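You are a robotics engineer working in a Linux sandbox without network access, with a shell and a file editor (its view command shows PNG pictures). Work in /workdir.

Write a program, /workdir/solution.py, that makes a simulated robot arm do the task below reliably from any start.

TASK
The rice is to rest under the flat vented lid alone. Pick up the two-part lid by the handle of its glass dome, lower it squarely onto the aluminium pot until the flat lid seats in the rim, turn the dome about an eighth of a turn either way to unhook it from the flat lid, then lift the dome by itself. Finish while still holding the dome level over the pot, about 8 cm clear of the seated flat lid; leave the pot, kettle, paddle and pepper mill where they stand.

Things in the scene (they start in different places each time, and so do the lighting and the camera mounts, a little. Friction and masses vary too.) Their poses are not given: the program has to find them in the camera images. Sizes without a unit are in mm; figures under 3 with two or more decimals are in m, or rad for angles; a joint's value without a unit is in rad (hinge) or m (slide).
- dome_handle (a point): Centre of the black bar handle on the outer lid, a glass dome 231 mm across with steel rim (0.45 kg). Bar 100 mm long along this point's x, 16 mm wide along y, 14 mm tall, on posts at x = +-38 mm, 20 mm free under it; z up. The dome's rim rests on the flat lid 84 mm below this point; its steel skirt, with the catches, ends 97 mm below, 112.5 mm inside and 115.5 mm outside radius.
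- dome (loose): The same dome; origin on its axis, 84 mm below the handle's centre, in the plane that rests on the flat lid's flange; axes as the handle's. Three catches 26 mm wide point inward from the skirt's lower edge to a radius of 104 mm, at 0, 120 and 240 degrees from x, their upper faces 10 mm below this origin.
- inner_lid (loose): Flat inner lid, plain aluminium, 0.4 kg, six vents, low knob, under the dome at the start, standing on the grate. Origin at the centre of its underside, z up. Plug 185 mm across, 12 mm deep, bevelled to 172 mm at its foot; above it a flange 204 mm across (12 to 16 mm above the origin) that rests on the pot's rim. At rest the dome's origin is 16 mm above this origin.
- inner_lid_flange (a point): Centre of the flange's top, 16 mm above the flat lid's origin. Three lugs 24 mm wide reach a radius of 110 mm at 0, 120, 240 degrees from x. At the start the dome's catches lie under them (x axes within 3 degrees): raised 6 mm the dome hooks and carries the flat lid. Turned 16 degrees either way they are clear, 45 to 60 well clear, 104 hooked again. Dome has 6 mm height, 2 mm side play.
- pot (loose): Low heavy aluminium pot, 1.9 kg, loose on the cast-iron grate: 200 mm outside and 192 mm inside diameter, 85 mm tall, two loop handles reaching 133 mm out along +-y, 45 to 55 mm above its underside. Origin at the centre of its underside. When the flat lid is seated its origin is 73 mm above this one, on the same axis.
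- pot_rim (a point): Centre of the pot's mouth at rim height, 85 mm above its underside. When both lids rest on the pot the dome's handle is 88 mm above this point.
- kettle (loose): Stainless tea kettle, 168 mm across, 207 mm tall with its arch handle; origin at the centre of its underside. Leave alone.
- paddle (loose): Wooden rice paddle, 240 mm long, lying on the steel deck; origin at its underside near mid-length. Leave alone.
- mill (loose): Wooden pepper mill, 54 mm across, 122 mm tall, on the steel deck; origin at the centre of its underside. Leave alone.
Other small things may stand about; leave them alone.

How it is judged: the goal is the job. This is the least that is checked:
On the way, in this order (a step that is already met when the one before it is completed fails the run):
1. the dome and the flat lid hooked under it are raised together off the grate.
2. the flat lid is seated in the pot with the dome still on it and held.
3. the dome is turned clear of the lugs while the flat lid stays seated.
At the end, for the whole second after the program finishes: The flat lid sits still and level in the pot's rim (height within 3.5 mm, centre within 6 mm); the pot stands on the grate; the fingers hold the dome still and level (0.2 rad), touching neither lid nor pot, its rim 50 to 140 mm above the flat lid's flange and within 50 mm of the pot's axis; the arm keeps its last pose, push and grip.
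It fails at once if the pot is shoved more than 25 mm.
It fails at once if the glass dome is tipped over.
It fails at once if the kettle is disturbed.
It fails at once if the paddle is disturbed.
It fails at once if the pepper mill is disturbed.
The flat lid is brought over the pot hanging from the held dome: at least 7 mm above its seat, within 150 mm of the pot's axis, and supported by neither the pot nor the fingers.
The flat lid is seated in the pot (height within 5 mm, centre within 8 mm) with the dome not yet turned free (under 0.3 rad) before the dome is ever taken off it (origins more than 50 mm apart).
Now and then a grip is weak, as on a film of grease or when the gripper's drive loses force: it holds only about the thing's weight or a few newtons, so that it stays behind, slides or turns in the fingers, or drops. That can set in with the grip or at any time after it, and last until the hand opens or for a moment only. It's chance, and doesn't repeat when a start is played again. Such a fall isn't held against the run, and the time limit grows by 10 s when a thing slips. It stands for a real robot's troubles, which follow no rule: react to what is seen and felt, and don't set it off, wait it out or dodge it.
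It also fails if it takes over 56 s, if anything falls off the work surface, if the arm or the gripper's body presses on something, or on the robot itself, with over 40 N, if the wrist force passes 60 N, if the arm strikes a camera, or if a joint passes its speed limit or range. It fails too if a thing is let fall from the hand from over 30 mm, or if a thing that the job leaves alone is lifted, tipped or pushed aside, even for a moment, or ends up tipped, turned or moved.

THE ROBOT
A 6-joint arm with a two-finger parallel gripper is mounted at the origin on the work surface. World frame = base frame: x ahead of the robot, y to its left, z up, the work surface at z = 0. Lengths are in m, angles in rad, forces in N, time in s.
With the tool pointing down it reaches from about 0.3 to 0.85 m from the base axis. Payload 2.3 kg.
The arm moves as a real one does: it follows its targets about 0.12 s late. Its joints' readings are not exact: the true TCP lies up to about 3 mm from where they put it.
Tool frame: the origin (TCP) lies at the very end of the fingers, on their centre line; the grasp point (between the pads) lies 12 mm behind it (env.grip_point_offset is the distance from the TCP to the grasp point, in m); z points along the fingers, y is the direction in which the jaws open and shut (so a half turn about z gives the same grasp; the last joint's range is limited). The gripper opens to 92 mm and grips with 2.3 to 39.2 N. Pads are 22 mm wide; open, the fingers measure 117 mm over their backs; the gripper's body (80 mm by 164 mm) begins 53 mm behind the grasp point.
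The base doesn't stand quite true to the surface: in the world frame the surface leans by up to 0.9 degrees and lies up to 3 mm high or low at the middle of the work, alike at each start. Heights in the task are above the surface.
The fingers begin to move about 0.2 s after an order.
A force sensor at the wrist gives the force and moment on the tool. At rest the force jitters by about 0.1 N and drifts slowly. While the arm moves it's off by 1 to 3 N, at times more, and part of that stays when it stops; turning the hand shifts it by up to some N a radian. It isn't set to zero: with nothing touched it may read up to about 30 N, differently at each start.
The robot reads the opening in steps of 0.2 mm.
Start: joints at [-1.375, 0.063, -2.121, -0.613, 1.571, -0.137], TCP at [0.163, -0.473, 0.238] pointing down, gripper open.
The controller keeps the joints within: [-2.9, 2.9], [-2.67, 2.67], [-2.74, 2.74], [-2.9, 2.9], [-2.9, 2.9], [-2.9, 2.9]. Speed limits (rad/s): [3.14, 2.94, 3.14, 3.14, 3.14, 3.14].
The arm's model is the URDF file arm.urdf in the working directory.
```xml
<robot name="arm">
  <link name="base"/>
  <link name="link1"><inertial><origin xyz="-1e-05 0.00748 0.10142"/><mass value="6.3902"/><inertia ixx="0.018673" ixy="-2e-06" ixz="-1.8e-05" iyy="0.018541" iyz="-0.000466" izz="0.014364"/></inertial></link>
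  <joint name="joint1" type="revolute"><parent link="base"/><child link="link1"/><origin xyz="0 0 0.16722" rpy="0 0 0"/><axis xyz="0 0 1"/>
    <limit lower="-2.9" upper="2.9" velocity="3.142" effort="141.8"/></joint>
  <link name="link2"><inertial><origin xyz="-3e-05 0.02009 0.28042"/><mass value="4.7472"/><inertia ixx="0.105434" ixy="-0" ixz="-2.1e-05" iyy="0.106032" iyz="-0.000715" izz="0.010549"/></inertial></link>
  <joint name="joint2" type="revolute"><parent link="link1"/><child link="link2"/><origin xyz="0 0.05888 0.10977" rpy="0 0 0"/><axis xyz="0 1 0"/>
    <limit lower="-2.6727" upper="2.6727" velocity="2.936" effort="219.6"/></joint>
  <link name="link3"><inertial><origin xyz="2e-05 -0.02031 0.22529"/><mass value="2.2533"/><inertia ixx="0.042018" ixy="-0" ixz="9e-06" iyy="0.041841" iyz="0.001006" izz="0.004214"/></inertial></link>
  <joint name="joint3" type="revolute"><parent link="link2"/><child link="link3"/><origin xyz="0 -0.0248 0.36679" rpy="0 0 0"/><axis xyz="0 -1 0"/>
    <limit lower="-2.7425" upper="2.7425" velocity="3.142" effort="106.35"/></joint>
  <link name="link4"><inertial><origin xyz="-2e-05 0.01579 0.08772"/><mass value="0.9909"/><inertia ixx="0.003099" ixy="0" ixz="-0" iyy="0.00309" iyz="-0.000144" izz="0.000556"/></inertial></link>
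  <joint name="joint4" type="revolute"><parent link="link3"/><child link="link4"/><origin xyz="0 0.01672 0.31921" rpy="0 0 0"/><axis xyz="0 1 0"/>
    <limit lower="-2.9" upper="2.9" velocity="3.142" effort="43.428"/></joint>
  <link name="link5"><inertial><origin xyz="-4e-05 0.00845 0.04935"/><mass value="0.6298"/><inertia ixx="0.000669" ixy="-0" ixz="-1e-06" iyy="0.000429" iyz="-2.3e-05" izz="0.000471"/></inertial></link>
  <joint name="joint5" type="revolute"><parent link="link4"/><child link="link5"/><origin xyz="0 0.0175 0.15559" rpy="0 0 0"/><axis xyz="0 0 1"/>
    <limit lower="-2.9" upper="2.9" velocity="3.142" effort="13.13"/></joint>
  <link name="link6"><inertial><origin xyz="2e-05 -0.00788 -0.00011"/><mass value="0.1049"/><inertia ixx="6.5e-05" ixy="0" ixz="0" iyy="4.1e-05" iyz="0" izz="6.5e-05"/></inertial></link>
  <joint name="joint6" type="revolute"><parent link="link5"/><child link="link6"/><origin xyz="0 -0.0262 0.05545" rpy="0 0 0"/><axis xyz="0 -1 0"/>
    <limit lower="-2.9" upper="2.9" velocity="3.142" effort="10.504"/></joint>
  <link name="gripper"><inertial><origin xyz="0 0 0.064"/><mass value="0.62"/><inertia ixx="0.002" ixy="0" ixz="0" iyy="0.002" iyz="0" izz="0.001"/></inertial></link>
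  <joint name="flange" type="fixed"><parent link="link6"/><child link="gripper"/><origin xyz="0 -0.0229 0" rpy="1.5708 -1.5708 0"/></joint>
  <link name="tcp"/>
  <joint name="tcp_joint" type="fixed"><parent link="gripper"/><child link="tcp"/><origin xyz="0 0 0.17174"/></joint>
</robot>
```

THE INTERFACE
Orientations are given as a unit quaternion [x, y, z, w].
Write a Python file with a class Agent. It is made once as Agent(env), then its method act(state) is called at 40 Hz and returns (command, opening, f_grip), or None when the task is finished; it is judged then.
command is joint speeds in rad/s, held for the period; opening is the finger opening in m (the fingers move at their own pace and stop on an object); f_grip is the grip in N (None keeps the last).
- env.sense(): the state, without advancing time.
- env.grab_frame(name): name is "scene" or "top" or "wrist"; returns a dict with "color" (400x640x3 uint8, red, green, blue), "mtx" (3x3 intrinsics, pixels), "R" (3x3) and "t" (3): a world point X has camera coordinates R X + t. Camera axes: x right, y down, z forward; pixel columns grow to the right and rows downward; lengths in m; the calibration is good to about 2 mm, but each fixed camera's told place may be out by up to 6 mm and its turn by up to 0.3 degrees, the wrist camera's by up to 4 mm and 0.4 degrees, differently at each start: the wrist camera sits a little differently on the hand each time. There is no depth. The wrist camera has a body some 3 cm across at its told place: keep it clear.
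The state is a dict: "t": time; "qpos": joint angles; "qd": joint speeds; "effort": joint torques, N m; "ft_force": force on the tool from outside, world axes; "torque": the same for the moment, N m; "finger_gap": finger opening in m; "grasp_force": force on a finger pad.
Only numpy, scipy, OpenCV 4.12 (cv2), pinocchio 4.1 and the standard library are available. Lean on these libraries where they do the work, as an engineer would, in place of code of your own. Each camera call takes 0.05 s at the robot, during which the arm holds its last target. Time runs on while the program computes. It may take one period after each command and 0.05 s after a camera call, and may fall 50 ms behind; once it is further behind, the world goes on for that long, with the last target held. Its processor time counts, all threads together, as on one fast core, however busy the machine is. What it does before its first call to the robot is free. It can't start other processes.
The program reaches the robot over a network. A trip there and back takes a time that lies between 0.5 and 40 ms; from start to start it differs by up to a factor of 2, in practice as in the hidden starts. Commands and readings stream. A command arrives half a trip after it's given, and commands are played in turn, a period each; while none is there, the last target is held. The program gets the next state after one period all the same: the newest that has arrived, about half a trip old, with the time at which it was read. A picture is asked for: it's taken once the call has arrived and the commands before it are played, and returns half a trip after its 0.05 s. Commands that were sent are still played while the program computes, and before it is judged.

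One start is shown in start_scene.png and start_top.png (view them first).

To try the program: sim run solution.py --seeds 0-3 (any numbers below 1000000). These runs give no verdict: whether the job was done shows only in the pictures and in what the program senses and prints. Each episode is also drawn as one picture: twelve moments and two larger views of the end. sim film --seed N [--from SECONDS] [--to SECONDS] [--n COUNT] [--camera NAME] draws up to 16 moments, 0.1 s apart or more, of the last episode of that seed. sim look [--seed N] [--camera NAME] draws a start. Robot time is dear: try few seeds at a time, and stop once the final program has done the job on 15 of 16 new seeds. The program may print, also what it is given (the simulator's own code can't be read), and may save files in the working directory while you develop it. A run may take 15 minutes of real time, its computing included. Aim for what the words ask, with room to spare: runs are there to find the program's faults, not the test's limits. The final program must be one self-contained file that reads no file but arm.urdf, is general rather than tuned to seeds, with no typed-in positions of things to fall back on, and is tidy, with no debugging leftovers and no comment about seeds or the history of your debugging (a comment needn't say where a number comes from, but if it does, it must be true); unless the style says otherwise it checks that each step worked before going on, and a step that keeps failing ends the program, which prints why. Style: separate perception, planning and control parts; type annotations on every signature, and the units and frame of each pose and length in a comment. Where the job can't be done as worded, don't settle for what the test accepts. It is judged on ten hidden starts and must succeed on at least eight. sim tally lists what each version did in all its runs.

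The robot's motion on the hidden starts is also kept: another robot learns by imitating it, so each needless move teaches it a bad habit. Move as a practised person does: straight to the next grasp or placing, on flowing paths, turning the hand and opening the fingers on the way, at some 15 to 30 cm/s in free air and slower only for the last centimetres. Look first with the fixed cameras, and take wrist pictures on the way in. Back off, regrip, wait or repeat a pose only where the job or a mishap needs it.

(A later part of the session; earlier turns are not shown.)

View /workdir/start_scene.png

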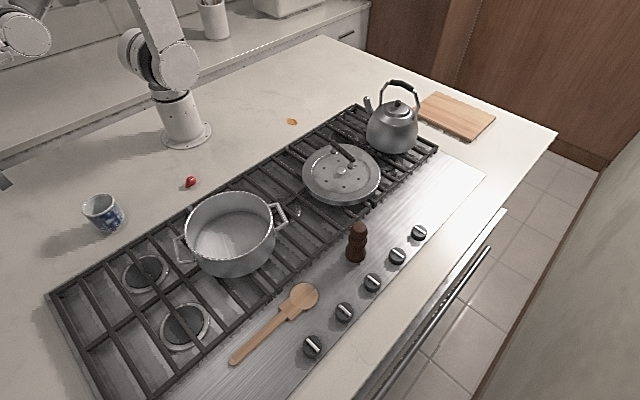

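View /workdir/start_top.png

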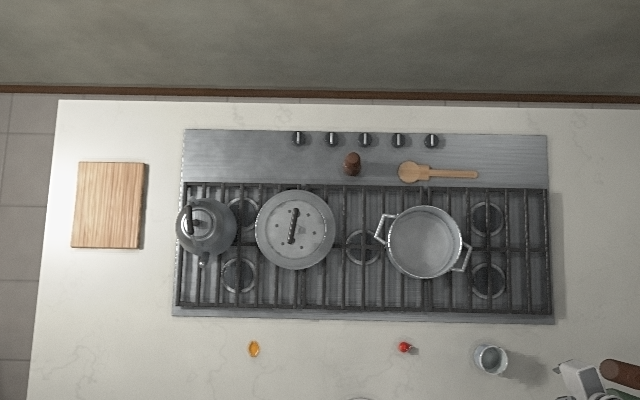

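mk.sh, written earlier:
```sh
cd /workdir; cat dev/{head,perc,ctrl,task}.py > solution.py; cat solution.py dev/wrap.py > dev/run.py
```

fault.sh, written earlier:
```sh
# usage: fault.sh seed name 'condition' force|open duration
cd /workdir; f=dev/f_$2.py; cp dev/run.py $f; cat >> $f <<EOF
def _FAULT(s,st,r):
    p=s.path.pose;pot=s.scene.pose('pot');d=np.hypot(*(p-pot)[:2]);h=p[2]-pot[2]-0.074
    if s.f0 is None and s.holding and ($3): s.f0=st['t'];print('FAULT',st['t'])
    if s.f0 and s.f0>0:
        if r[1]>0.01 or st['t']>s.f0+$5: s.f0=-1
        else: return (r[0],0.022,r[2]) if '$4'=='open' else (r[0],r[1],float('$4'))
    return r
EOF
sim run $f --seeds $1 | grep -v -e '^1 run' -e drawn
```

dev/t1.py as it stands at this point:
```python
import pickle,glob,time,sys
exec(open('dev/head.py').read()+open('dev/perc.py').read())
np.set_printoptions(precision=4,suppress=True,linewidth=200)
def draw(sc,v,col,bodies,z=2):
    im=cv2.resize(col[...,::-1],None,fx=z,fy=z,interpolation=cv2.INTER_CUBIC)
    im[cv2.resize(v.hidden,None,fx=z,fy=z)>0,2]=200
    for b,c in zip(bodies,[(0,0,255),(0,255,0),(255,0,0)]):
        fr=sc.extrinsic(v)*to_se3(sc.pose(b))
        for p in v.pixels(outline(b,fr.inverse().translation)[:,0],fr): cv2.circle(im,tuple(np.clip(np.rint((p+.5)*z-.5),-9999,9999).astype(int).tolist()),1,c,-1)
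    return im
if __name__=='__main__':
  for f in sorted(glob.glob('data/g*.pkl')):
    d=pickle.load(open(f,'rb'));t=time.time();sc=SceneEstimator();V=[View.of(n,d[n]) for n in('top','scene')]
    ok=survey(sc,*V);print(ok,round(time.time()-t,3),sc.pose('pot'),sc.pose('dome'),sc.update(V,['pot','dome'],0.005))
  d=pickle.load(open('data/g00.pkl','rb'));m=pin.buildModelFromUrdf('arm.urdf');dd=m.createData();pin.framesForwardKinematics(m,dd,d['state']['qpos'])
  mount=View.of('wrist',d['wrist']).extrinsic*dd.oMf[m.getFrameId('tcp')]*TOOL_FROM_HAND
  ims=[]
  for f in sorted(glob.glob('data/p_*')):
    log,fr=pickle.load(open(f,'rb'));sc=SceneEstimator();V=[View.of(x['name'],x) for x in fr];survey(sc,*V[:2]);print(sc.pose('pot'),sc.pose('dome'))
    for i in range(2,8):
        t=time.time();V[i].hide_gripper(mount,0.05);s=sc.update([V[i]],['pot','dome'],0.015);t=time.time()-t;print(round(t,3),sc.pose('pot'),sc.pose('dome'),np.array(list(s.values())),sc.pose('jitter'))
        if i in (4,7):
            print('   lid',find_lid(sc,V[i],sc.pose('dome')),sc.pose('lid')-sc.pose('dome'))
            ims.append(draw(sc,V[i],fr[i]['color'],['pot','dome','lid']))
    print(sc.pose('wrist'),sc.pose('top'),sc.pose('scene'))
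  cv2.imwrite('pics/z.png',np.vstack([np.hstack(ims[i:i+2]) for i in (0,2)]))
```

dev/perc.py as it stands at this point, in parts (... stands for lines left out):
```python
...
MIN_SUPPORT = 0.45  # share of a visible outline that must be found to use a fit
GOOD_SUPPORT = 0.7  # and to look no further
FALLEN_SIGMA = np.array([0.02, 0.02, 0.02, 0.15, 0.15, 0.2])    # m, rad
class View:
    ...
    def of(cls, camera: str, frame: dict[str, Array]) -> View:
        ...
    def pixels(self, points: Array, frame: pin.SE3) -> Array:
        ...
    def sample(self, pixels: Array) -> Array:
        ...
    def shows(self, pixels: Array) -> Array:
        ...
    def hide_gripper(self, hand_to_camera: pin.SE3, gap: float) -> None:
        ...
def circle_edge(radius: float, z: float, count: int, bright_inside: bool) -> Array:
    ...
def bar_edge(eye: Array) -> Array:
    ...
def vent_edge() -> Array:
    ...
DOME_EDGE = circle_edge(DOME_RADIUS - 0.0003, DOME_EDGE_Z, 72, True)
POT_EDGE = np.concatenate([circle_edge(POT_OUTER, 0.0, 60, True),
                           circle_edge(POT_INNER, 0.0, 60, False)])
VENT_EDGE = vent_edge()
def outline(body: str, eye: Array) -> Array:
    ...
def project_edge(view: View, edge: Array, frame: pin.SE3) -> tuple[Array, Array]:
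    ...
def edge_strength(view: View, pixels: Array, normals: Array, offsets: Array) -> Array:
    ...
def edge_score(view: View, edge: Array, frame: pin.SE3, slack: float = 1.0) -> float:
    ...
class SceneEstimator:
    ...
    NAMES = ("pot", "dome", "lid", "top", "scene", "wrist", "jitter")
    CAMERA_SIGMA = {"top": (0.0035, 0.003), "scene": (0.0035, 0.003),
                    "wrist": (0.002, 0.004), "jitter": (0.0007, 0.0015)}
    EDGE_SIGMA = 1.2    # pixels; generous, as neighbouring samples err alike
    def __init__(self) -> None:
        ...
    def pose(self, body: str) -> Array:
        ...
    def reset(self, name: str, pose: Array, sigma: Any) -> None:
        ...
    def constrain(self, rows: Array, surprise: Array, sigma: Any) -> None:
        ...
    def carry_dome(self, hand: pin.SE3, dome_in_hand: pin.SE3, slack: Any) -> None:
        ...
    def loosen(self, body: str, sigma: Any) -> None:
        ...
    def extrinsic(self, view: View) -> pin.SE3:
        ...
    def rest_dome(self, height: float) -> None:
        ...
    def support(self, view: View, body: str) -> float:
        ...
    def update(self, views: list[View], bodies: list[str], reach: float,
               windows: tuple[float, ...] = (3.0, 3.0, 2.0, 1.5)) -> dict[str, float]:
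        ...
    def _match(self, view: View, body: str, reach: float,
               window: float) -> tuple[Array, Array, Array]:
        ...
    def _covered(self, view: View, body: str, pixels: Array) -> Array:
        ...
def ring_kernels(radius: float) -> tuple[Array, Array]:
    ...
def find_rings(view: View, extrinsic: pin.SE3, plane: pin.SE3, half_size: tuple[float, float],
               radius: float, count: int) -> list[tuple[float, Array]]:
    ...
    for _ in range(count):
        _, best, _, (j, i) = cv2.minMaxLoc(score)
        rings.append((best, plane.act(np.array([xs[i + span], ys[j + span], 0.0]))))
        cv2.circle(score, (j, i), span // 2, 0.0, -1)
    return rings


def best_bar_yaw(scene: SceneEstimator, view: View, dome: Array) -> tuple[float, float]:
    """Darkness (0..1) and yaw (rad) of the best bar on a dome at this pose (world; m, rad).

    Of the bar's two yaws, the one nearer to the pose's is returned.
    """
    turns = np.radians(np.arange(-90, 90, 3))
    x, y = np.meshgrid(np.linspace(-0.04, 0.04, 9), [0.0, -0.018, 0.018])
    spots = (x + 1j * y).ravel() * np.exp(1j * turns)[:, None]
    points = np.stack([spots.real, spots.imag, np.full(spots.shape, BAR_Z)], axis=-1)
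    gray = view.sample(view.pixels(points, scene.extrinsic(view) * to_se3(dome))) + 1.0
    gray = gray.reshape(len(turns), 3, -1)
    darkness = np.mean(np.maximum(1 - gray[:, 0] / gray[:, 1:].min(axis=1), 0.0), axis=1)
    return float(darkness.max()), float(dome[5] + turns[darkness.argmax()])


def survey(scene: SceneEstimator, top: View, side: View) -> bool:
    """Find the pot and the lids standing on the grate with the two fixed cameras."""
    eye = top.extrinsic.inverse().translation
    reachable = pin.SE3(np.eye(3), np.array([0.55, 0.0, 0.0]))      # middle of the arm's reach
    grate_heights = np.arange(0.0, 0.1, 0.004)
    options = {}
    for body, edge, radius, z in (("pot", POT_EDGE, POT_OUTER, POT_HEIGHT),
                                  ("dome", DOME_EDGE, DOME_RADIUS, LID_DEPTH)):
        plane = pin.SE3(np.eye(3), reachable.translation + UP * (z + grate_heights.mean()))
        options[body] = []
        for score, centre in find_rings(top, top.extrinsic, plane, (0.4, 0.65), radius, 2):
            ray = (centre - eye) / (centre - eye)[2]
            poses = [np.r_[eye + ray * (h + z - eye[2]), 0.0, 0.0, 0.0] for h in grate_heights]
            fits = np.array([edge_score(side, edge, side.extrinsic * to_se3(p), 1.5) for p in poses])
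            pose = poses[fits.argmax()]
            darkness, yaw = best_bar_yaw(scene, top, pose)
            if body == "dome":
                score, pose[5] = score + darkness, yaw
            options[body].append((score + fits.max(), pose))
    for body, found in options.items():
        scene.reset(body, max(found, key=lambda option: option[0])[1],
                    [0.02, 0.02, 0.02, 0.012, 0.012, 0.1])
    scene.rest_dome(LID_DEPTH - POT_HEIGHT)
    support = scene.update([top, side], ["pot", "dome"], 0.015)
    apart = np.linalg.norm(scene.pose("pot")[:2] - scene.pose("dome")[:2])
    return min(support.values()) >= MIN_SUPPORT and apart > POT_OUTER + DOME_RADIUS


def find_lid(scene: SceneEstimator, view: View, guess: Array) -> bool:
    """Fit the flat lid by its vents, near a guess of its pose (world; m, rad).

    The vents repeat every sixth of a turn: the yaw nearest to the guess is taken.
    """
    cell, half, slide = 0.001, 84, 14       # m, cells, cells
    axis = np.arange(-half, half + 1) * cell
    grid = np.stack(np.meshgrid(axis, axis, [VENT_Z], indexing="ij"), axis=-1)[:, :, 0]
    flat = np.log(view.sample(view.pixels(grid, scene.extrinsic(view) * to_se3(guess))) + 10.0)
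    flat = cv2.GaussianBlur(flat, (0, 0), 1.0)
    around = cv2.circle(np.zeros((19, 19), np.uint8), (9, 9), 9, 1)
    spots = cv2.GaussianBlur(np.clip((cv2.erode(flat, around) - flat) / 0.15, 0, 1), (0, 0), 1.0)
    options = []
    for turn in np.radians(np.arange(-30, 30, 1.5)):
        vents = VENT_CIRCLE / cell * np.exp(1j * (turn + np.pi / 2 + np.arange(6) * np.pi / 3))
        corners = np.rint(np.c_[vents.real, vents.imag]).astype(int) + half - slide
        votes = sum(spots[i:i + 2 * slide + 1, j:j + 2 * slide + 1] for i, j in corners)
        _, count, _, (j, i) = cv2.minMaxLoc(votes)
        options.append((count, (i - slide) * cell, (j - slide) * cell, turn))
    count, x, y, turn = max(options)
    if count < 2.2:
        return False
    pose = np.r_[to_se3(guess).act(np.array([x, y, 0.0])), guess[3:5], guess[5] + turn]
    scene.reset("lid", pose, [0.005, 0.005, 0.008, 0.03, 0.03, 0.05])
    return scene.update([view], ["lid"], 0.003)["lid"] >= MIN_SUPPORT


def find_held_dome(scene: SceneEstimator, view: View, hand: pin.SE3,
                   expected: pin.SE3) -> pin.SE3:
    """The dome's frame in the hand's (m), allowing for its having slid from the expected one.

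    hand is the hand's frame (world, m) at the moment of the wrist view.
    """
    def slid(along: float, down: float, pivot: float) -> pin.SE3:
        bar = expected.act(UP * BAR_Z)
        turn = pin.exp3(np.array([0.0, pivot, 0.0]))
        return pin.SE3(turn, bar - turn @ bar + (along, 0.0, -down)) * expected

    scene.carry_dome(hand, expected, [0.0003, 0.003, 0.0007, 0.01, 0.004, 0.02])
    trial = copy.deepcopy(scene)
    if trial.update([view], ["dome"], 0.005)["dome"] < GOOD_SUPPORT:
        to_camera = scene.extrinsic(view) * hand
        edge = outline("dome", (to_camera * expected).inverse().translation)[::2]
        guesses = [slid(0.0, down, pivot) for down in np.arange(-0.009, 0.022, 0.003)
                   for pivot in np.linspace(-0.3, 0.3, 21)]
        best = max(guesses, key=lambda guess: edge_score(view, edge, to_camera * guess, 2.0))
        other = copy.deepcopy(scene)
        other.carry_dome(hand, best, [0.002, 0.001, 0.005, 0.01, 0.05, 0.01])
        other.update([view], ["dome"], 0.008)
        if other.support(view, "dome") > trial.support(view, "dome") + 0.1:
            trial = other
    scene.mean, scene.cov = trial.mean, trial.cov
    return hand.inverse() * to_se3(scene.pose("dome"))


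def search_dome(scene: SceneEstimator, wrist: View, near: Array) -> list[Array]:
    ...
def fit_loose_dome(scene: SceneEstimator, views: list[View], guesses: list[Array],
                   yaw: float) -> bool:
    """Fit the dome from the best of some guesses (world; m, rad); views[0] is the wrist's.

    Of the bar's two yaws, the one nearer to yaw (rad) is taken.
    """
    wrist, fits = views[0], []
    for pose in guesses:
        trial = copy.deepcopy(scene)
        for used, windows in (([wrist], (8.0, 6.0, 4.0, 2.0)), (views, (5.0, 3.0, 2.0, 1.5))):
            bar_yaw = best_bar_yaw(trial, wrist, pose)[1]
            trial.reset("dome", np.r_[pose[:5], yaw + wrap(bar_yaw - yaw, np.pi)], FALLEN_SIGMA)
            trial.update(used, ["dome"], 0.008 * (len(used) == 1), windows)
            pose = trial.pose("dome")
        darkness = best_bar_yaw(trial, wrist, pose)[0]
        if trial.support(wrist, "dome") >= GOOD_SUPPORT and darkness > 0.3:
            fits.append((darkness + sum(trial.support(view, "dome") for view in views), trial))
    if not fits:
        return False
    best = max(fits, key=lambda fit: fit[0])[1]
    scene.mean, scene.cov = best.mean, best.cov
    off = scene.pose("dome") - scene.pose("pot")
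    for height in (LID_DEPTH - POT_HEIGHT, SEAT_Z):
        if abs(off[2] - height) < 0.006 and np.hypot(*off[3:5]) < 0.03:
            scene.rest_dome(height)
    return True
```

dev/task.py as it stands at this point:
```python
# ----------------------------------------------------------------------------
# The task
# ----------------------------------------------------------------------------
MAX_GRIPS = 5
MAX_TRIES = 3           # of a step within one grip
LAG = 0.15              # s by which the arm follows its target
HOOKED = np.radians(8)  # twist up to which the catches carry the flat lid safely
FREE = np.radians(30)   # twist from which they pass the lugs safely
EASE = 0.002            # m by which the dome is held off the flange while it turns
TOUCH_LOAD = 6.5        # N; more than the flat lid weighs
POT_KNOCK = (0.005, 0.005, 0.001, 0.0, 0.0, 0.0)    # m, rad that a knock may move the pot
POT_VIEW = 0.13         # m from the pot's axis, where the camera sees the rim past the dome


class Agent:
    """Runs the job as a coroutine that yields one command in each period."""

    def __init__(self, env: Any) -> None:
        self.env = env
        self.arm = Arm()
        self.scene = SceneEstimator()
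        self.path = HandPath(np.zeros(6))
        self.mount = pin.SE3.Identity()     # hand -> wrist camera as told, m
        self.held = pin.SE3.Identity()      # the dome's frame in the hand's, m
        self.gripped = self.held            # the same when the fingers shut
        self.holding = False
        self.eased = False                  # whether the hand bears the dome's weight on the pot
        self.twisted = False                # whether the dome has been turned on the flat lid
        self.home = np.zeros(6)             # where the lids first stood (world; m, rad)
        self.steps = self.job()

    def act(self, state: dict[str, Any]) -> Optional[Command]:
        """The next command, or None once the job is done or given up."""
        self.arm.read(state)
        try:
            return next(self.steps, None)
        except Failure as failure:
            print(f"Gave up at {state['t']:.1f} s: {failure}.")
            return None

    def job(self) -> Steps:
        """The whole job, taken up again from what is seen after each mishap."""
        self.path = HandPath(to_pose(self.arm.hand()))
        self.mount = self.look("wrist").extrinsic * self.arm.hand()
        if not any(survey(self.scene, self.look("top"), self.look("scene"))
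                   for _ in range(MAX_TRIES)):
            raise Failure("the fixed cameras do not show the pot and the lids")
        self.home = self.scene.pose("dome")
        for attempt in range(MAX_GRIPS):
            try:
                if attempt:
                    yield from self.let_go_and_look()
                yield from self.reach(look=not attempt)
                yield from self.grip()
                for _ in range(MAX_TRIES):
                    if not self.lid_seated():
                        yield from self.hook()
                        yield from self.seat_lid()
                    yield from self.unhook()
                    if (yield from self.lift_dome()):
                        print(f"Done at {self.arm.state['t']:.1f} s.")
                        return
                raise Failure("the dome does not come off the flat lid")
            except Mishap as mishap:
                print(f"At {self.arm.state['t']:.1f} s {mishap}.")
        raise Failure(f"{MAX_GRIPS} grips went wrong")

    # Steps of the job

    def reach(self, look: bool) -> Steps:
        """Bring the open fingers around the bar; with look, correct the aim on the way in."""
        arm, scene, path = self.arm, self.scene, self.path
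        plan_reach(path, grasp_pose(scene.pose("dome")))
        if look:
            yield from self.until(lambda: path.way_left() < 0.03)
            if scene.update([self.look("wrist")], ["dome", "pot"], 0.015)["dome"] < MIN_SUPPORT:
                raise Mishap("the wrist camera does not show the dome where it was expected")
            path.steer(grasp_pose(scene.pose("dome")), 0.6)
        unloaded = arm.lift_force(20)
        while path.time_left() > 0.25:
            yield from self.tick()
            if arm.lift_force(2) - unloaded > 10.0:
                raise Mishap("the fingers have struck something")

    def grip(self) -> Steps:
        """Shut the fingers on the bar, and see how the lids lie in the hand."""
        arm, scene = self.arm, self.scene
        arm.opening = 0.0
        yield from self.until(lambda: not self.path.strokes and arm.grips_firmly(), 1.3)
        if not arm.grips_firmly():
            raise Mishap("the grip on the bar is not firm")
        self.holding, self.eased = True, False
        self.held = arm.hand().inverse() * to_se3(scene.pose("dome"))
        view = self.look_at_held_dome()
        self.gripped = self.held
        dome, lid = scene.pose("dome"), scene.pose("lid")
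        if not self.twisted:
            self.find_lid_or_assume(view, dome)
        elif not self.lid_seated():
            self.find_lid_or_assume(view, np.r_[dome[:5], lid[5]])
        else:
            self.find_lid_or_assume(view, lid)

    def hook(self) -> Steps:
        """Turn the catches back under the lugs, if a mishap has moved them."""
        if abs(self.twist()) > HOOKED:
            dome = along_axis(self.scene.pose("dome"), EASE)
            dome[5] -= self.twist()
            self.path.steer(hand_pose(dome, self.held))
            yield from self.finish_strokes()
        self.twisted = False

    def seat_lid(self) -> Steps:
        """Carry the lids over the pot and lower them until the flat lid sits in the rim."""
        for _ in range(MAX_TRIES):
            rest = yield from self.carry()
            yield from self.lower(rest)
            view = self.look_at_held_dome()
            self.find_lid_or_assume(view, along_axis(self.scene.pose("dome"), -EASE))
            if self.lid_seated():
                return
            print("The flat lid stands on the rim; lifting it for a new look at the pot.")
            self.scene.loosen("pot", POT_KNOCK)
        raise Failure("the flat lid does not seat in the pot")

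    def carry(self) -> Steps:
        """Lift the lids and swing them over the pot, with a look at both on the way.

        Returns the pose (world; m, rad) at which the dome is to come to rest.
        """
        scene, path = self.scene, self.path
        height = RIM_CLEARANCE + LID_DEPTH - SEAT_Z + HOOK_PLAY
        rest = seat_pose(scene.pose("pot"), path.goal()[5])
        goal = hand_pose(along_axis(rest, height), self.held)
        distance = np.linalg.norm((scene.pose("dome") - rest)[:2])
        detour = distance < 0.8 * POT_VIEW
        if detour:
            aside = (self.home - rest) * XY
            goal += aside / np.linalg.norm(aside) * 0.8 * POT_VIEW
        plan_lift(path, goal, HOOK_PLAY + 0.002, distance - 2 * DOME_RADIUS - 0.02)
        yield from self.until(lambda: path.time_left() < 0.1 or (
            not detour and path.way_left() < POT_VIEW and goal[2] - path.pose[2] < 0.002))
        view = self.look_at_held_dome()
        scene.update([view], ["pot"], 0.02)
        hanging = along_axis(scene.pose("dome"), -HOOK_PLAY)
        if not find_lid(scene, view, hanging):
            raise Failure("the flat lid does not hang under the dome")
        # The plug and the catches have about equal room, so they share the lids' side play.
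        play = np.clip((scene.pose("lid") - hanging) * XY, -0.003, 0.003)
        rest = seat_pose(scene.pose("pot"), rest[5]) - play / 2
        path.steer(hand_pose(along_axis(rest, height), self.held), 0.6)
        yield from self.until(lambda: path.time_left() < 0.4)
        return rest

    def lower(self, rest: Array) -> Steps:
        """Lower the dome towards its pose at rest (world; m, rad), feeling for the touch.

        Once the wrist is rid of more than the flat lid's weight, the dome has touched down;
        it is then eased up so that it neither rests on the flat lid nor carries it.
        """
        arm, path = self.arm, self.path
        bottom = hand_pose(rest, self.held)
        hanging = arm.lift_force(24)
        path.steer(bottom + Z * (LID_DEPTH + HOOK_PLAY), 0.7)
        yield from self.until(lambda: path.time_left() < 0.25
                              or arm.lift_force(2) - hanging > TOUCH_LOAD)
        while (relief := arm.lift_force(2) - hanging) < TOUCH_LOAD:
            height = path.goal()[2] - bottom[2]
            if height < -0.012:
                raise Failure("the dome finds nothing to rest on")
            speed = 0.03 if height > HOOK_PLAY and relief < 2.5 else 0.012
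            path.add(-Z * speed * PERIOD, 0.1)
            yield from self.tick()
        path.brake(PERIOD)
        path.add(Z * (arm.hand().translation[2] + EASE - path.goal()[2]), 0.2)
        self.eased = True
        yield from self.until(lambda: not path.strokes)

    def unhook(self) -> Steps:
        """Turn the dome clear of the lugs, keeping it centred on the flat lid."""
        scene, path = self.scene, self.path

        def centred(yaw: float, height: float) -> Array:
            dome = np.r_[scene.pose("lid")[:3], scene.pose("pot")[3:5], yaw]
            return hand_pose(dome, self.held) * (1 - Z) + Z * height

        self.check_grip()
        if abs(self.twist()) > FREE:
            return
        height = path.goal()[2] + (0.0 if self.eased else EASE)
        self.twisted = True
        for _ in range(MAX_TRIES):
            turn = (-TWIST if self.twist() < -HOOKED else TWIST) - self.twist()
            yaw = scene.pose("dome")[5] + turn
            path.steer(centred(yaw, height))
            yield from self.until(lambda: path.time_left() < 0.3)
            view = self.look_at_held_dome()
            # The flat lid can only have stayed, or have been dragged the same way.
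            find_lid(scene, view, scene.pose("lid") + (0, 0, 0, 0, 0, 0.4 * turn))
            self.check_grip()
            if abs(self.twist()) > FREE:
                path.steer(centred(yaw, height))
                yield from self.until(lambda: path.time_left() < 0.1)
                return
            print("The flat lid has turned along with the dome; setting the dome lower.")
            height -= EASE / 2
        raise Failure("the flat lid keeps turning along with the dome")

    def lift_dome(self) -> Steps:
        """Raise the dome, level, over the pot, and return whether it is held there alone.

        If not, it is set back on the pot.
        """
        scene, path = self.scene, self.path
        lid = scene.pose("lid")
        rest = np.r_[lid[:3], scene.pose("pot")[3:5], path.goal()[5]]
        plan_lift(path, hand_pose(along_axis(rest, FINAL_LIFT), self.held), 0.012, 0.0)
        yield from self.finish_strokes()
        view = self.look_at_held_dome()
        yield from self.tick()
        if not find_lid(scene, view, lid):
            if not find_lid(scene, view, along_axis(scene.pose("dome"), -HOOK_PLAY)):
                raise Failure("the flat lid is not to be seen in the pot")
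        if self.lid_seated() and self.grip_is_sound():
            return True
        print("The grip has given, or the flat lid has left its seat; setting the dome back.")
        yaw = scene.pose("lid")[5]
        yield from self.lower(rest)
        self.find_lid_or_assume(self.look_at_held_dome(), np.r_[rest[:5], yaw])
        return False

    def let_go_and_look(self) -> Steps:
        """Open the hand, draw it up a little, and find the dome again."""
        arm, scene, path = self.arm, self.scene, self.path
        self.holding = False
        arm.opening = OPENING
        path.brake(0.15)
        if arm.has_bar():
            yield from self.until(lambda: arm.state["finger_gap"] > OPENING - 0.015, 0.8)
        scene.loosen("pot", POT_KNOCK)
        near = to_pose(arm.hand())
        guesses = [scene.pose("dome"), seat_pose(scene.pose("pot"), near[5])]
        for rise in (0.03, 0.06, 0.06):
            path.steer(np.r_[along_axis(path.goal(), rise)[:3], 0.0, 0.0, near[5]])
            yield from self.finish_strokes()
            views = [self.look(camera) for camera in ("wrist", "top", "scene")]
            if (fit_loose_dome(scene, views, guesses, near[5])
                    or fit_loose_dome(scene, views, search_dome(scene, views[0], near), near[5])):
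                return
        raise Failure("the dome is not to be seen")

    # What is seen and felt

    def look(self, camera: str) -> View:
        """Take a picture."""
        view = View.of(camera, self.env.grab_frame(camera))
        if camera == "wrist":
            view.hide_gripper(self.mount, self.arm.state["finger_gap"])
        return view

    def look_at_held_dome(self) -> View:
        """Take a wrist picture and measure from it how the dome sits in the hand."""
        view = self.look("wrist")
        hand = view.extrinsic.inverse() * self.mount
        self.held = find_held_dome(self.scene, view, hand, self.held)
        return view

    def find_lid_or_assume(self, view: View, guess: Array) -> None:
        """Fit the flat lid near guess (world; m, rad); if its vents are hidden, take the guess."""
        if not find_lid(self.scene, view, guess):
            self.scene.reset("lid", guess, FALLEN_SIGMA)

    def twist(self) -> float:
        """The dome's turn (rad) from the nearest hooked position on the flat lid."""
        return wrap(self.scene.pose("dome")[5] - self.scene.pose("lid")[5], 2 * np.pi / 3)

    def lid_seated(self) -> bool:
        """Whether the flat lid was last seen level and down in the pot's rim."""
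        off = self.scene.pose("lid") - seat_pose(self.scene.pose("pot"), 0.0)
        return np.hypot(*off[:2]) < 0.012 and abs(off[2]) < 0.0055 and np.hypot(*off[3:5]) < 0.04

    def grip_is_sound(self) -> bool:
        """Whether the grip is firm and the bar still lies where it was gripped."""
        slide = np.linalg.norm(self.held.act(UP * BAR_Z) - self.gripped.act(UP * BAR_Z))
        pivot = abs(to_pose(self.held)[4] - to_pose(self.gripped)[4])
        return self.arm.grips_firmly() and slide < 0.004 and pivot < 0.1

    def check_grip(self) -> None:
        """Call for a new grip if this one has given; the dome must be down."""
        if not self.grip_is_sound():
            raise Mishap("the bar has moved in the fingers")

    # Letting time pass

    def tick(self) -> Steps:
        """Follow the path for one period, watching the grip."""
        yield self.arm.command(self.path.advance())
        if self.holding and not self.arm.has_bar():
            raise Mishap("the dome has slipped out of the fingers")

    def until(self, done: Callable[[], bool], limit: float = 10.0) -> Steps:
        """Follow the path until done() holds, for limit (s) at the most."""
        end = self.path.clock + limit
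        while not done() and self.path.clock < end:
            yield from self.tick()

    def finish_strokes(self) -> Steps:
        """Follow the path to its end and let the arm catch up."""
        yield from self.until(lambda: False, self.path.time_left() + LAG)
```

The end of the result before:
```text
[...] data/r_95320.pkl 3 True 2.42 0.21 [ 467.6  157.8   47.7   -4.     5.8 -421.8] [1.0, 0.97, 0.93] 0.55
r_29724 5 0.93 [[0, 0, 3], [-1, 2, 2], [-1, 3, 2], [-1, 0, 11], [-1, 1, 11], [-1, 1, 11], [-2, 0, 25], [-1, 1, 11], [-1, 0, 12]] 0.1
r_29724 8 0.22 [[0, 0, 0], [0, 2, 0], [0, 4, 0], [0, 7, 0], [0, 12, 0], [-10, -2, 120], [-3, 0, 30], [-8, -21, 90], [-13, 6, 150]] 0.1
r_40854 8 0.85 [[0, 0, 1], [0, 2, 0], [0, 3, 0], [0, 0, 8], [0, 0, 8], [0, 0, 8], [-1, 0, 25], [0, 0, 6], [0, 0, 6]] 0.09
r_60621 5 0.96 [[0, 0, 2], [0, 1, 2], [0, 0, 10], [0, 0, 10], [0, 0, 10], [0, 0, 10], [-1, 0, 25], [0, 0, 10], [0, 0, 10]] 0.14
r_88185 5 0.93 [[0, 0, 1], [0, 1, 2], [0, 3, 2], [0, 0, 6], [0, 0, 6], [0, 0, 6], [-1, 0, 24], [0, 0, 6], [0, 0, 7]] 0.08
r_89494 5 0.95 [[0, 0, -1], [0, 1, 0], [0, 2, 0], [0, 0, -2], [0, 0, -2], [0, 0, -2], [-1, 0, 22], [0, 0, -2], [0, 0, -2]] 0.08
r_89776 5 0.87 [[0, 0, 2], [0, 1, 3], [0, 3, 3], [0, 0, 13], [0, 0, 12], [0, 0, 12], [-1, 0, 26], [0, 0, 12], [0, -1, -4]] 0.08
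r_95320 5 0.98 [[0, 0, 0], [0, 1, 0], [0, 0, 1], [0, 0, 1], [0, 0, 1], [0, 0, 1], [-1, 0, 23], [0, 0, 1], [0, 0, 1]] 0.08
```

```bash
cd /workdir; python - <<'E'
def rep(s,a,b):
    assert s.count(a)==1,a
    return s.replace(a,b)
def cut(s,a,b,new):
    i=s.index(a);j=s.index(b,i);return s[:i]+new+s[j:]
s=open('dev/perc.py').read()
s=cut(s,"def best_bar_yaw","def survey",'''def best_bar_yaw(scene: SceneEstimator, view: View, dome: Array) -> tuple[float, float]:
    """Darkness (0..1) and yaw (rad) of the best bar on a dome near this pose (world; m, rad).

    Of the bar's two yaws, the one nearer to the pose's is returned.
    """
    turns = np.radians(np.arange(-90, 90, 3))
    x, y = np.meshgrid(np.linspace(-0.036, 0.036, 9), np.arange(-9, 10) * 0.004)
    spots = (x + 1j * y).ravel() * np.exp(1j * turns)[:, None]
    points = np.stack([spots.real, spots.imag, np.full(spots.shape, BAR_Z)], axis=-1)
    gray = view.sample(view.pixels(points, scene.extrinsic(view) * to_se3(dome))) + 1.0
    gray = gray.reshape(len(turns), *x.shape)
    stripe = (gray[:, 4:-6] + gray[:, 5:-5] + gray[:, 6:-4]) / 3
    beside = np.minimum(gray[:, :-10], gray[:, 10:])
    darkness = np.maximum(1 - stripe / beside, 0.0).mean(axis=2).max(axis=1)
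    return float(darkness.max()), float(dome[5] + turns[darkness.argmax()])


''')
s=rep(s,"[0.0003, 0.003, 0.0007, 0.01, 0.004, 0.02]","[0.0003, 0.003, 0.0015, 0.01, 0.007, 0.02]")
s=rep(s,"""        for used, windows in (([wrist], (8.0, 6.0, 4.0, 2.0)), (views, (5.0, 3.0, 2.0, 1.5))):
""","""        for used, windows in (([wrist], (8.0, 8.0, 5.0, 3.0)), (views, (6.0, 4.0, 2.5)),
                              (views, (4.0, 3.0, 2.0, 1.5))):
""")
s=rep(s,"""        if trial.support(wrist, "dome") >= GOOD_SUPPORT and darkness > 0.3:
            fits.append((darkness + sum(trial.support(view, "dome") for view in views), trial))""","""        support = [trial.support(view, "dome") for view in views]
        if support[0] >= GOOD_SUPPORT and max(support[1:]) >= GOOD_SUPPORT and darkness > 0.2:
            fits.append((darkness + sum(support), trial))""")
s=rep(s,"np.hypot(*off[3:5]) < 0.03:","np.hypot(*off[3:5]) < 0.04:")
open('dev/perc.py','w').write(s)

s=open('dev/task.py').read()
s=rep(s,"""        unloaded = arm.lift_force(20)
        while""","""        unloaded = arm.lift_force(20)
        while""")
s=rep(s,"""> 10.0:
                raise""","""> 10.0:
                path.brake(PERIOD)
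                raise""")
s=rep(s,"        arm.opening = 0.0\n","        arm.opening = 0.0\n        self.unloaded = arm.lift_force(8)\n")
s=rep(s,"        self.eased = False   ","        self.unloaded = 0.0                 # upward wrist force with the hand empty, N\n        self.eased = False   ")
s=rep(s,"""        if not find_lid(scene, view, hanging):
            raise Failure("the flat lid does not hang under the dome")
""","""        if not self.find_lid_or_assume(view, hanging) and not self.feels_both_lids():
            yield from self.give_up("the flat lid does not hang under the dome")
""")
s=rep(s,"-0.003, 0.003)","-0.005, 0.005)")
s=rep(s,"""                raise Failure("the dome finds nothing to rest on")""","""                yield from self.give_up("the dome finds nothing to rest on")""")
s=rep(s,"""        if not find_lid(scene, view, lid):
            if not find_lid(scene, view, along_axis(scene.pose("dome"), -HOOK_PLAY)):
                raise Failure("the flat lid is not to be seen in the pot")
""","""        hanging = along_axis(scene.pose("dome"), -HOOK_PLAY)
        if not find_lid(scene, view, lid) and not find_lid(scene, view, hanging):
            yield from self.give_up("the flat lid is to be seen neither in the pot nor in the dome")
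""")
s=rep(s,"""guess: Array) -> None:
        \"\"\"Fit the flat lid near guess (world; m, rad); if its vents are hidden, take the guess.\"\"\"
        if not find_lid(self.scene, view, guess):
            self.scene.reset("lid", guess, FALLEN_SIGMA)
""","""guess: Array) -> bool:
        \"\"\"Whether the flat lid is seen near guess (world; m, rad); if not, the guess stands.\"\"\"
        seen = find_lid(self.scene, view, guess)
        if not seen:
            self.scene.reset("lid", guess, FALLEN_SIGMA)
        return seen

    def feels_both_lids(self) -> bool:
        \"\"\"Whether more than the dome's weight hangs from the hand.\"\"\"
        return self.unloaded - self.arm.lift_force(12) > TOUCH_LOAD

    def dome_on_lid(self) -> bool:
        \"\"\"Whether the dome was last seen down over the flat lid's flange.\"\"\"
        off = self.scene.pose("dome") - self.scene.pose("lid")
        return np.hypot(*off[:2]) < 0.01 and off[2] < HOOK_PLAY + 0.004
""")
s=rep(s,"        if abs(self.twist()) > FREE:\n            return\n","        if abs(self.twist()) > FREE or not self.dome_on_lid():\n            return\n")
s=rep(s,"""        if abs(self.twist()) > HOOKED:
            dome =""","""        if not self.dome_on_lid():
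            raise Failure("the flat lid is out of its seat and the dome is off it")
        if abs(self.twist()) > HOOKED:
            dome =""")
s=rep(s,"height -= EASE / 2","height -= 0.75 * EASE")
s=rep(s,"N; more than the flat lid weighs","N; more than either lid weighs, less than both")
s+='''
    def give_up(self, reason: str) -> Steps:
        """Stop and end the job, unless the reason turns out to be a slip under way."""
        self.path.brake(0.3)
        yield from self.finish_strokes()
        raise Failure(reason)
'''
open('dev/task.py','w').write(s)
E
bash dev/mk.sh; export OMP_NUM_THREADS=1; python dev/t3.py loose & python dev/t3.py held > data/h.txt;  python dev/t1.py 2>&1 | head -12 | cut -c1-120 >> data/h.txt; wait; cat data/h.txt
```

```text
data/r_29724.pkl 3 True 2.55 0.36 [ 509.5 -195.8   46.    -2.8   13.5  419.2] [0.98, 0.97, 0.97] 0.59
data/r_29724.pkl 9 True 2.53 0.39 [ 556.9  156.8  116.1   -7.9    8.7 1249.2] [0.98, 0.7, 0.93] 0.59
data/r_40854.pkl 3 True 2.81 0.42 [520.1 204.4  46.2  -4.4   9.  360.5] [1.0, 0.98, 0.93] 0.55
data/r_40854.pkl 5 True 2.63 0.41 [515.6 110.5  47.3  -4.2  10.9 756. ] [1.0, 0.7, 0.9] 0.53
data/r_60621.pkl 3 True 2.55 0.37 [ 518.9 -181.9   46.8   -4.3    9.6 -397.1] [1.0, 1.0, 0.97] 0.54
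data/r_70600.pkl 3 True 2.63 0.37 [ 547.1 -181.    49.1   -8.3    6.2 -188.9] [0.99, 0.98, 0.96] 0.56
data/r_70600.pkl 5 True 2.65 0.37 [ 513.2    2.2   75.2  365.1   20.7 -204. ] [0.74, 0.62, 0.91] 0.45
data/r_70600.pkl 8 True 2.58 0.39 [ 513.7    1.8   74.   370.1   13.2 -201. ] [0.75, 0.64, 0.96] 0.49
data/r_88185.pkl 3 True 2.69 0.36 [548.  161.4  47.   -1.8   2.8 453.8] [1.0, 1.0, 0.93] 0.44
data/r_88185.pkl 6 True 2.55 0.38 [537.9 -65.3 133.1  -2.5   9.2 454.6] [1.0, 0.77, 0.84] 0.45
data/r_89494.pkl 3 True 2.55 0.34 [ 541.3  195.1   44.3   -2.1   12.7 -556.4] [1.0, 0.99, 0.89] 0.5
data/r_89776.pkl 3 True 2.48 0.35 [ 557.8 -164.3   49.8   -3.9    4.7 -255. ] [1.0, 1.0, 0.98] 0.57
data/r_95320.pkl 3 True 2.5 0.34 [ 467.8  157.8   47.6   -3.6    5.8 -420.9] [1.0, 0.97, 0.94] 0.53
r_29724 5 0.93 [[-1, 0, 5], [-1, 1, 4], [-1, 2, 3], [-1, 0, 11], [-1, 1, 11], [-1, 1, 11], [-1, 0, 22], [-1, 1, 11], [-1, 0, 12]] 0.08
r_29724 8 0.22 [[0, 0, 0], [0, 2, 0], [-8, -18, 96], [0, 7, 0], [0, 12, 0], [-10, -2, 120], [-3, 0, 30], [-8, -21, 90], [-13, 6, 150]] 0.08
r_40854 8 0.85 [[0, 1, 1], [0, 1, 0], [0, 2, 0], [0, 0, 9], [0, 0, 7], [0, 0, 7], [-1, 0, 21], [0, 0, 7], [0, 0, 6]] 0.07
r_60621 5 0.96 [[0, 0, 3], [0, 0, 3], [0, 2, 1], [0, 0, 10], [0, 0, 10], [0, 0, 10], [-1, 0, 20], [0, 0, 10], [0, 0, 10]] 0.08
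r_88185 5 0.93 [[0, 0, 2], [0, 0, 2], [0, 2, 3], [0, 0, 7], [0, 0, 6], [0, 0, 6], [-1, 0, 19], [0, 0, 6], [0, 0, 7]] 0.08
r_89494 5 0.95 [[0, 0, -1], [0, 0, -1], [0, 1, 0], [0, 0, -2], [0, 0, -2], [0, 0, -2], [-1, 0, 16], [0, 0, -2], [0, 0, -2]] 0.08
r_89776 5 0.87 [[0, 0, 3], [0, 0, 3], [0, 3, 4], [0, 0, 13], [0, 0, 12], [0, 0, 12], [-1, 0, 21], [0, 0, 13], [0, -1, -4]] 0.08
r_95320 5 0.98 [[0, 0, 0], [0, 0, 0], [0, 0, 1], [0, 0, 1], [0, 0, 1], [0, 0, 1], [-1, 0, 18], [0, 0, 1], [0, 0, 1]] 0.09
True 0.075 [ 0.4885  0.1655  0.1189 -0.0076  0.0016 -0.    ] [ 0.5212 -0.1549  0.0526 -0.0071  0.0016 -0.5433] {'pot': n
True 0.073 [ 0.4906 -0.1774  0.115  -0.0035  0.0055 -0.    ] [ 0.5101  0.2093  0.0445 -0.0034  0.0057 -0.1153] {'pot': n
True 0.071 [ 0.4703 -0.1787  0.1189 -0.0052  0.0021  0.    ] [ 0.4689  0.1566  0.048  -0.0049  0.0021 -0.4172] {'pot': n
True 0.067 [ 0.5264  0.1603  0.1218 -0.0055  0.0066  0.    ] [ 0.5424 -0.145   0.0546 -0.0049  0.0068  0.3097] {'pot': n
True 0.07 [ 0.553   0.1781  0.1168 -0.0082  0.0068  0.    ] [ 0.5176 -0.1813  0.0512 -0.0077  0.007  -0.399 ] {'pot': np
True 0.07 [ 0.4655 -0.1827  0.1188 -0.0031  0.0076 -0.    ] [ 0.5413  0.1951  0.048  -0.0032  0.0078 -0.5508] {'pot': np
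True 0.068 [ 0.5141  0.1663  0.1163 -0.0072  0.0031 -0.    ] [ 0.5594 -0.1644  0.0497 -0.007   0.0032 -0.2513] {'pot': n
True 0.068 [ 0.4896 -0.145   0.12   -0.0048  0.0057 -0.    ] [ 0.5217  0.2054  0.049  -0.0045  0.0058  0.3656] {'pot': n
True 0.071 [ 0.4956  0.2085  0.1143 -0.0103  0.0018  0.    ] [ 0.5489 -0.1845  0.0496 -0.0097  0.0019 -0.1909] {'pot': n
True 0.071 [ 0.5337 -0.1417  0.1191 -0.0009  0.0018  0.    ] [ 0.5492  0.1634  0.0498 -0.0008  0.0019  0.4576] {'pot': n
True 0.072 [ 0.4693  0.1744  0.1164 -0.0101  0.0076 -0.    ] [ 0.4709 -0.1463  0.0509 -0.0095  0.0078 -0.4302] {'pot': n
True 0.072 [ 0.5591  0.1609  0.1147 -0.0057  0.0056 -0.    ] [ 0.5132 -0.1947  0.0481 -0.0052  0.0058  0.4184] {'pot': n
```

```bash
cd /workdir; python - <<'E'
s=open('dev/perc.py').read()
a="if support[0] >= GOOD_SUPPORT and max(support[1:]) >= GOOD_SUPPORT and darkness > 0.2:"
assert a in s
s=s.replace(a,"if support[0] > 0.6 and max(support[1:]) > 0.75 and darkness > 0.25:")
open('dev/perc.py','w').write(s)
E
bash dev/mk.sh; mv data/r_* data/old/
bash dev/fault.sh 11 a 'd<0.115' 2.3 9 > data/a.txt & bash dev/fault.sh 12 b 'd<0.012' 2.3 9 > data/b.txt &  bash dev/fault.sh 13 c 'd<0.06' 2.3 0.04 > data/c.txt & wait;  bash dev/fault.sh 14 d 's.twisted' 2.3 9 > data/d.txt & bash dev/fault.sh 15 e 'True' 3 9 > data/e.txt & bash dev/fault.sh 16 f 's.twisted and h>0.07' open 0.15 > data/f.txt & wait; cat data/[a-f].txt
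```

```text
seed 11: ran (13.27 s, 3.26 s of it while the program computed)
  peaks (forces smoothed over 0.04 s; joint_speed as a share of its limit): {'wrist_N': 8.98, 'joint_speed': 0.22}
  printed:
    3.4 held [ -1.   -0.4 -71.9  -3.7   5.7   0.2] lid 1 -dome [  0.3  -0.2  -0.3  -0.2   2.  -16.5] -seat [   0.8 -322.2  -71.6   -1.7    5.9]
    5.5 held [ -1.4  -0.3 -76.5  -2.2   7.1   0.2] lid 1 -dome [  1.9  -0.2  -5.8  -3.8   1.6 -16. ] -seat [   1.9 -152.7   39.7   -0.1    1.8]
    FAULT 5.575
    At 5.7 s the dome has slipped out of the fingers.
    Gave up at 10.7 s: the dome is not to be seen.
    /workdir/data/r_56028.pkl
seed 12: ran (14.24 s)
  peaks (forces smoothed over 0.04 s; joint_speed as a share of its limit): {'wrist_N': 9.0, 'joint_speed': 0.28}
  printed:
    4.5 held [ -0.2   0.  -70.9  -0.2   2.    0.3] lid 1 -dome [-1.2 -2.2  0.4  0.5  2.2 34.9] -seat [ -9.2 397.5 -73.7   1.9   1.8]
    6.9 held [ -0.4   0.5 -71.3   4.6   1.3  -1. ] lid 1 -dome [ 0.2 -2.  -5.5 -0.7  2.4 37.1] -seat [ -4.1 148.5  41.6   6.    0.6]
    FAULT 7.5
    At 7.6 s the dome has slipped out of the fingers.
    9.9 held [ -0.7   0.1 -70.3   1.5   1.8  -0.3] lid 1 -dome [ 0.4 -0.8  0.2  0.4  4.1 41.6] -seat [ 1.5 -4.1  0.8  2.1  2.4]
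    11.2 held [ -0.2   0.1 -70.4   0.7  -2.3  -0. ] lid 1 -dome [  -0.     0.3    0.3    3.2    6.9 -706.2] -seat [ 1.3 -3.4  0.9  4.4  2.8]
    12.9 held [  0.1  -0.1 -70.6  -0.8  -6.5   0.3] lid 1 -dome [  -0.9    0.3  -85.5    4.2    9.3 -839.3] -seat [ 1.2 -2.8  0.4  3.8  4.3]
    Done at 12.9 s.
    /workdir/data/r_20370.pkl
seed 13: ran (15.62 s)
  peaks (forces smoothed over 0.04 s; joint_speed as a share of its limit): {'wrist_N': 10.55, 'joint_speed': 0.29}
  printed:
    4.6 held [ -0.8  -0.1 -71.   -1.3   3.9   1. ] lid 1 -dome [-0.5 -1.7  1.  -0.5  2.6 37.1] -seat [ 78.6 342.  -75.3   0.6   4.5]
    6.7 held [ -0.7   0.1 -71.3   0.9   3.6   0.6] lid 1 -dome [ 0.9 -1.4 -4.7 -1.2  2.7 36.8] -seat [ 35.2 149.8  43.8   2.3   2.2]
    FAULT 7.1
    8.6 held [ -1.4   0.2 -80.2   2.7   5.9   0. ] lid 1 -dome [ 0.1 -1.3  1.1  1.   2.2 40.8] -seat [ 0.5 -0.6  1.   2.6 -0.5]
    At 8.6 s the bar has moved in the fingers.
    11.3 held [ -1.    0.  -70.9   0.6   2.6   0.4] lid 1 -dome [ 1.3 -1.7  1.3  0.5  1.7 36.9] -seat [ 0.6 -0.9  1.4  2.5  0.9]
    12.5 held [ -1.1   0.2 -69.8   2.5   5.3  -1.3] lid 1 -dome [   1.    -0.7   -0.1    2.7   -1.1 -688.7] -seat [ 0.5 -0.6  1.4  4.9  1.8]
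    14.3 held [ -1.2   0.2 -69.5   2.    6.7  -1.1] lid 1 -dome [  -0.3    0.2  -85.8    7.4    1.3 -838.3] -seat [ 0.7 -0.1  1.   6.2  1.6]
    Done at 14.3 s.
    /workdir/data/r_36858.pkl
seed 14: ran (15.58 s)
  peaks (forces smoothed over 0.04 s; joint_speed as a share of its limit): {'wrist_N': 8.77, 'joint_speed': 0.29}
  printed:
    4.5 held [ -1.1   0.  -69.6   0.    5.4  -0.2] lid 1 -dome [  0.6  -1.2  -0.   -0.9   0.6 -16.3] -seat [ 18.2 335.  -73.   -1.5   3.4]
    6.6 held [ -0.8   0.4 -70.6   4.2   4.3  -1.1] lid 1 -dome [  2.2  -1.2  -5.2  -1.1  -0.2 -14.1] -seat [  9.8 150.4  42.6   3.5   0.5]
    8.7 held [ -1.1   0.5 -70.    4.8   6.   -1.4] lid 1 -dome [  1.5  -1.7  -0.3   1.2   2.2 -14. ] -seat [ 1.3 -1.4  3.   0.5  0.9]
    FAULT 8.725
    9.9 held [ -0.6   0.5 -74.2   5.3  11.5  -1.3] lid 1 -dome [   0.4   -0.9    0.9    6.5    0.6 -694.4] -seat [ 1.7 -1.9  2.9  1.2  3.4]
    At 9.9 s the bar has moved in the fingers.
    12.7 held [ -0.4   0.1 -69.9   0.7   2.3  -0.1] lid 1 -dome [  -0.3   -0.8    1.     6.3    1.  -818.9] -seat [ 1.3 -1.7  1.9  3.9  1.8]
    14.3 held [ -0.4   0.  -70.3   0.1   4.    0.2] lid 1 -dome [  -0.4   -0.1  -84.7    5.7    3.  -819. ] -seat [ 1.3 -1.4  1.4  3.8  3.5]
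    Done at 14.3 s.
    /workdir/data/r_49826.pkl
seed 15: ran (15.83 s)
  peaks (forces smoothed over 0.04 s; joint_speed as a share of its limit): {'wrist_N': 9.66, 'joint_speed': 0.29}
  printed:
    3.5 held [ -1.9   0.3 -70.8   2.5   6.4  -1.8] lid 1 -dome [ 0.3 -3.1  0.3 -2.2  3.1 -2.8] -seat [ -13.1 -398.7  -69.3    1.5    5.7]
    FAULT 3.45
    At 4.3 s the dome has slipped out of the fingers.
    6.8 held [ -0.7   0.3 -70.1   2.    2.8  -1.8] lid 1 -dome [ 2.5 -4.8  0.4 -0.9  2.9 -4.3] -seat [ -12.6 -397.8  -69.1    1.6    3.9]
    9.1 held [ -0.5   0.1 -70.7   0.4   1.1  -1.4] lid 1 -dome [ 1.9 -4.5 -4.9  0.5  2.  -0.6] -seat [  -3.3 -157.4   43.7   -1.1   -0.6]
    11.5 held [ -0.8  -0.  -70.   -0.5   5.3  -1. ] lid 1 -dome [ 1.7 -4.4  0.3 -1.2  2.6 -0.6] -seat [ 1.5 -1.9 -0.1 -0.5  3.5]
    12.8 held [ -0.3   0.3 -70.3   2.6   1.6  -1.1] lid 1 -dome [   0.5   -1.5   -2.1   -4.5    5.  -692.2] -seat [ 1.3 -1.1 -0.1 -0.   4.5]
    14.5 held [  0.2   0.2 -70.8   1.7  -3.4  -1.4] lid 1 -dome [  -1.9   -1.   -84.6   -4.2    8.3 -835.1] -seat [ 0.8 -1.3 -0.4 -1.7  3.9]
    Done at 14.5 s.
    /workdir/data/r_32887.pkl
seed 16: ran (17.49 s)
  peaks (forces smoothed over 0.04 s; joint_speed as a share of its limit): {'wrist_N': 8.51, 'joint_speed': 0.29}
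  printed:
    4.5 held [ -0.8   0.  -71.2  -0.4   4.1   0.7] lid 1 -dome [ 0.2 -1.1  1.9 -0.5  1.3 35.1] -seat [ -5.9 377.2 -73.2  -2.2   2.2]
    6.7 held [ -0.7   0.1 -71.3   0.8   5.8   0. ] lid 1 -dome [ 1.6 -0.8 -4.3 -0.8  1.1 35.6] -seat [ -2.1 151.3  44.1   0.4   3. ]
    9.0 held [ -0.9   0.3 -71.7   3.5  11.   -1.1] lid 1 -dome [ 1.4 -0.7  2.  -0.4  1.7 37.1] -seat [ 1.3 -0.6  2.8 -1.   3.9]
    10.3 held [ -1.   -0.3 -70.7  -2.9  12.4   1.1] lid 1 -dome [   0.4    0.2   -1.7    6.4   11.3 -692.9] -seat [ 2.1 -1.3  3.2 -0.   6. ]
    FAULT 11.4
    At 11.9 s the dome has slipped out of the fingers.
    14.6 held [ -0.1   0.1 -70.8   0.7  -1.3   0.3] lid 1 -dome [  -1.1    0.4    2.2    1.3    3.  -846.6] -seat [ 2.8 -1.2  2.4  1.3  2.4]
    16.2 held [ -0.2   0.2 -70.9   1.6   1.3  -0.3] lid 1 -dome [  -0.6    0.4  -85.6    5.6    0.7 -844.7] -seat [ 2.7 -1.   1.8  3.4  1.8]
    Done at 16.2 s.
    /workdir/data/r_64116.pkl
```

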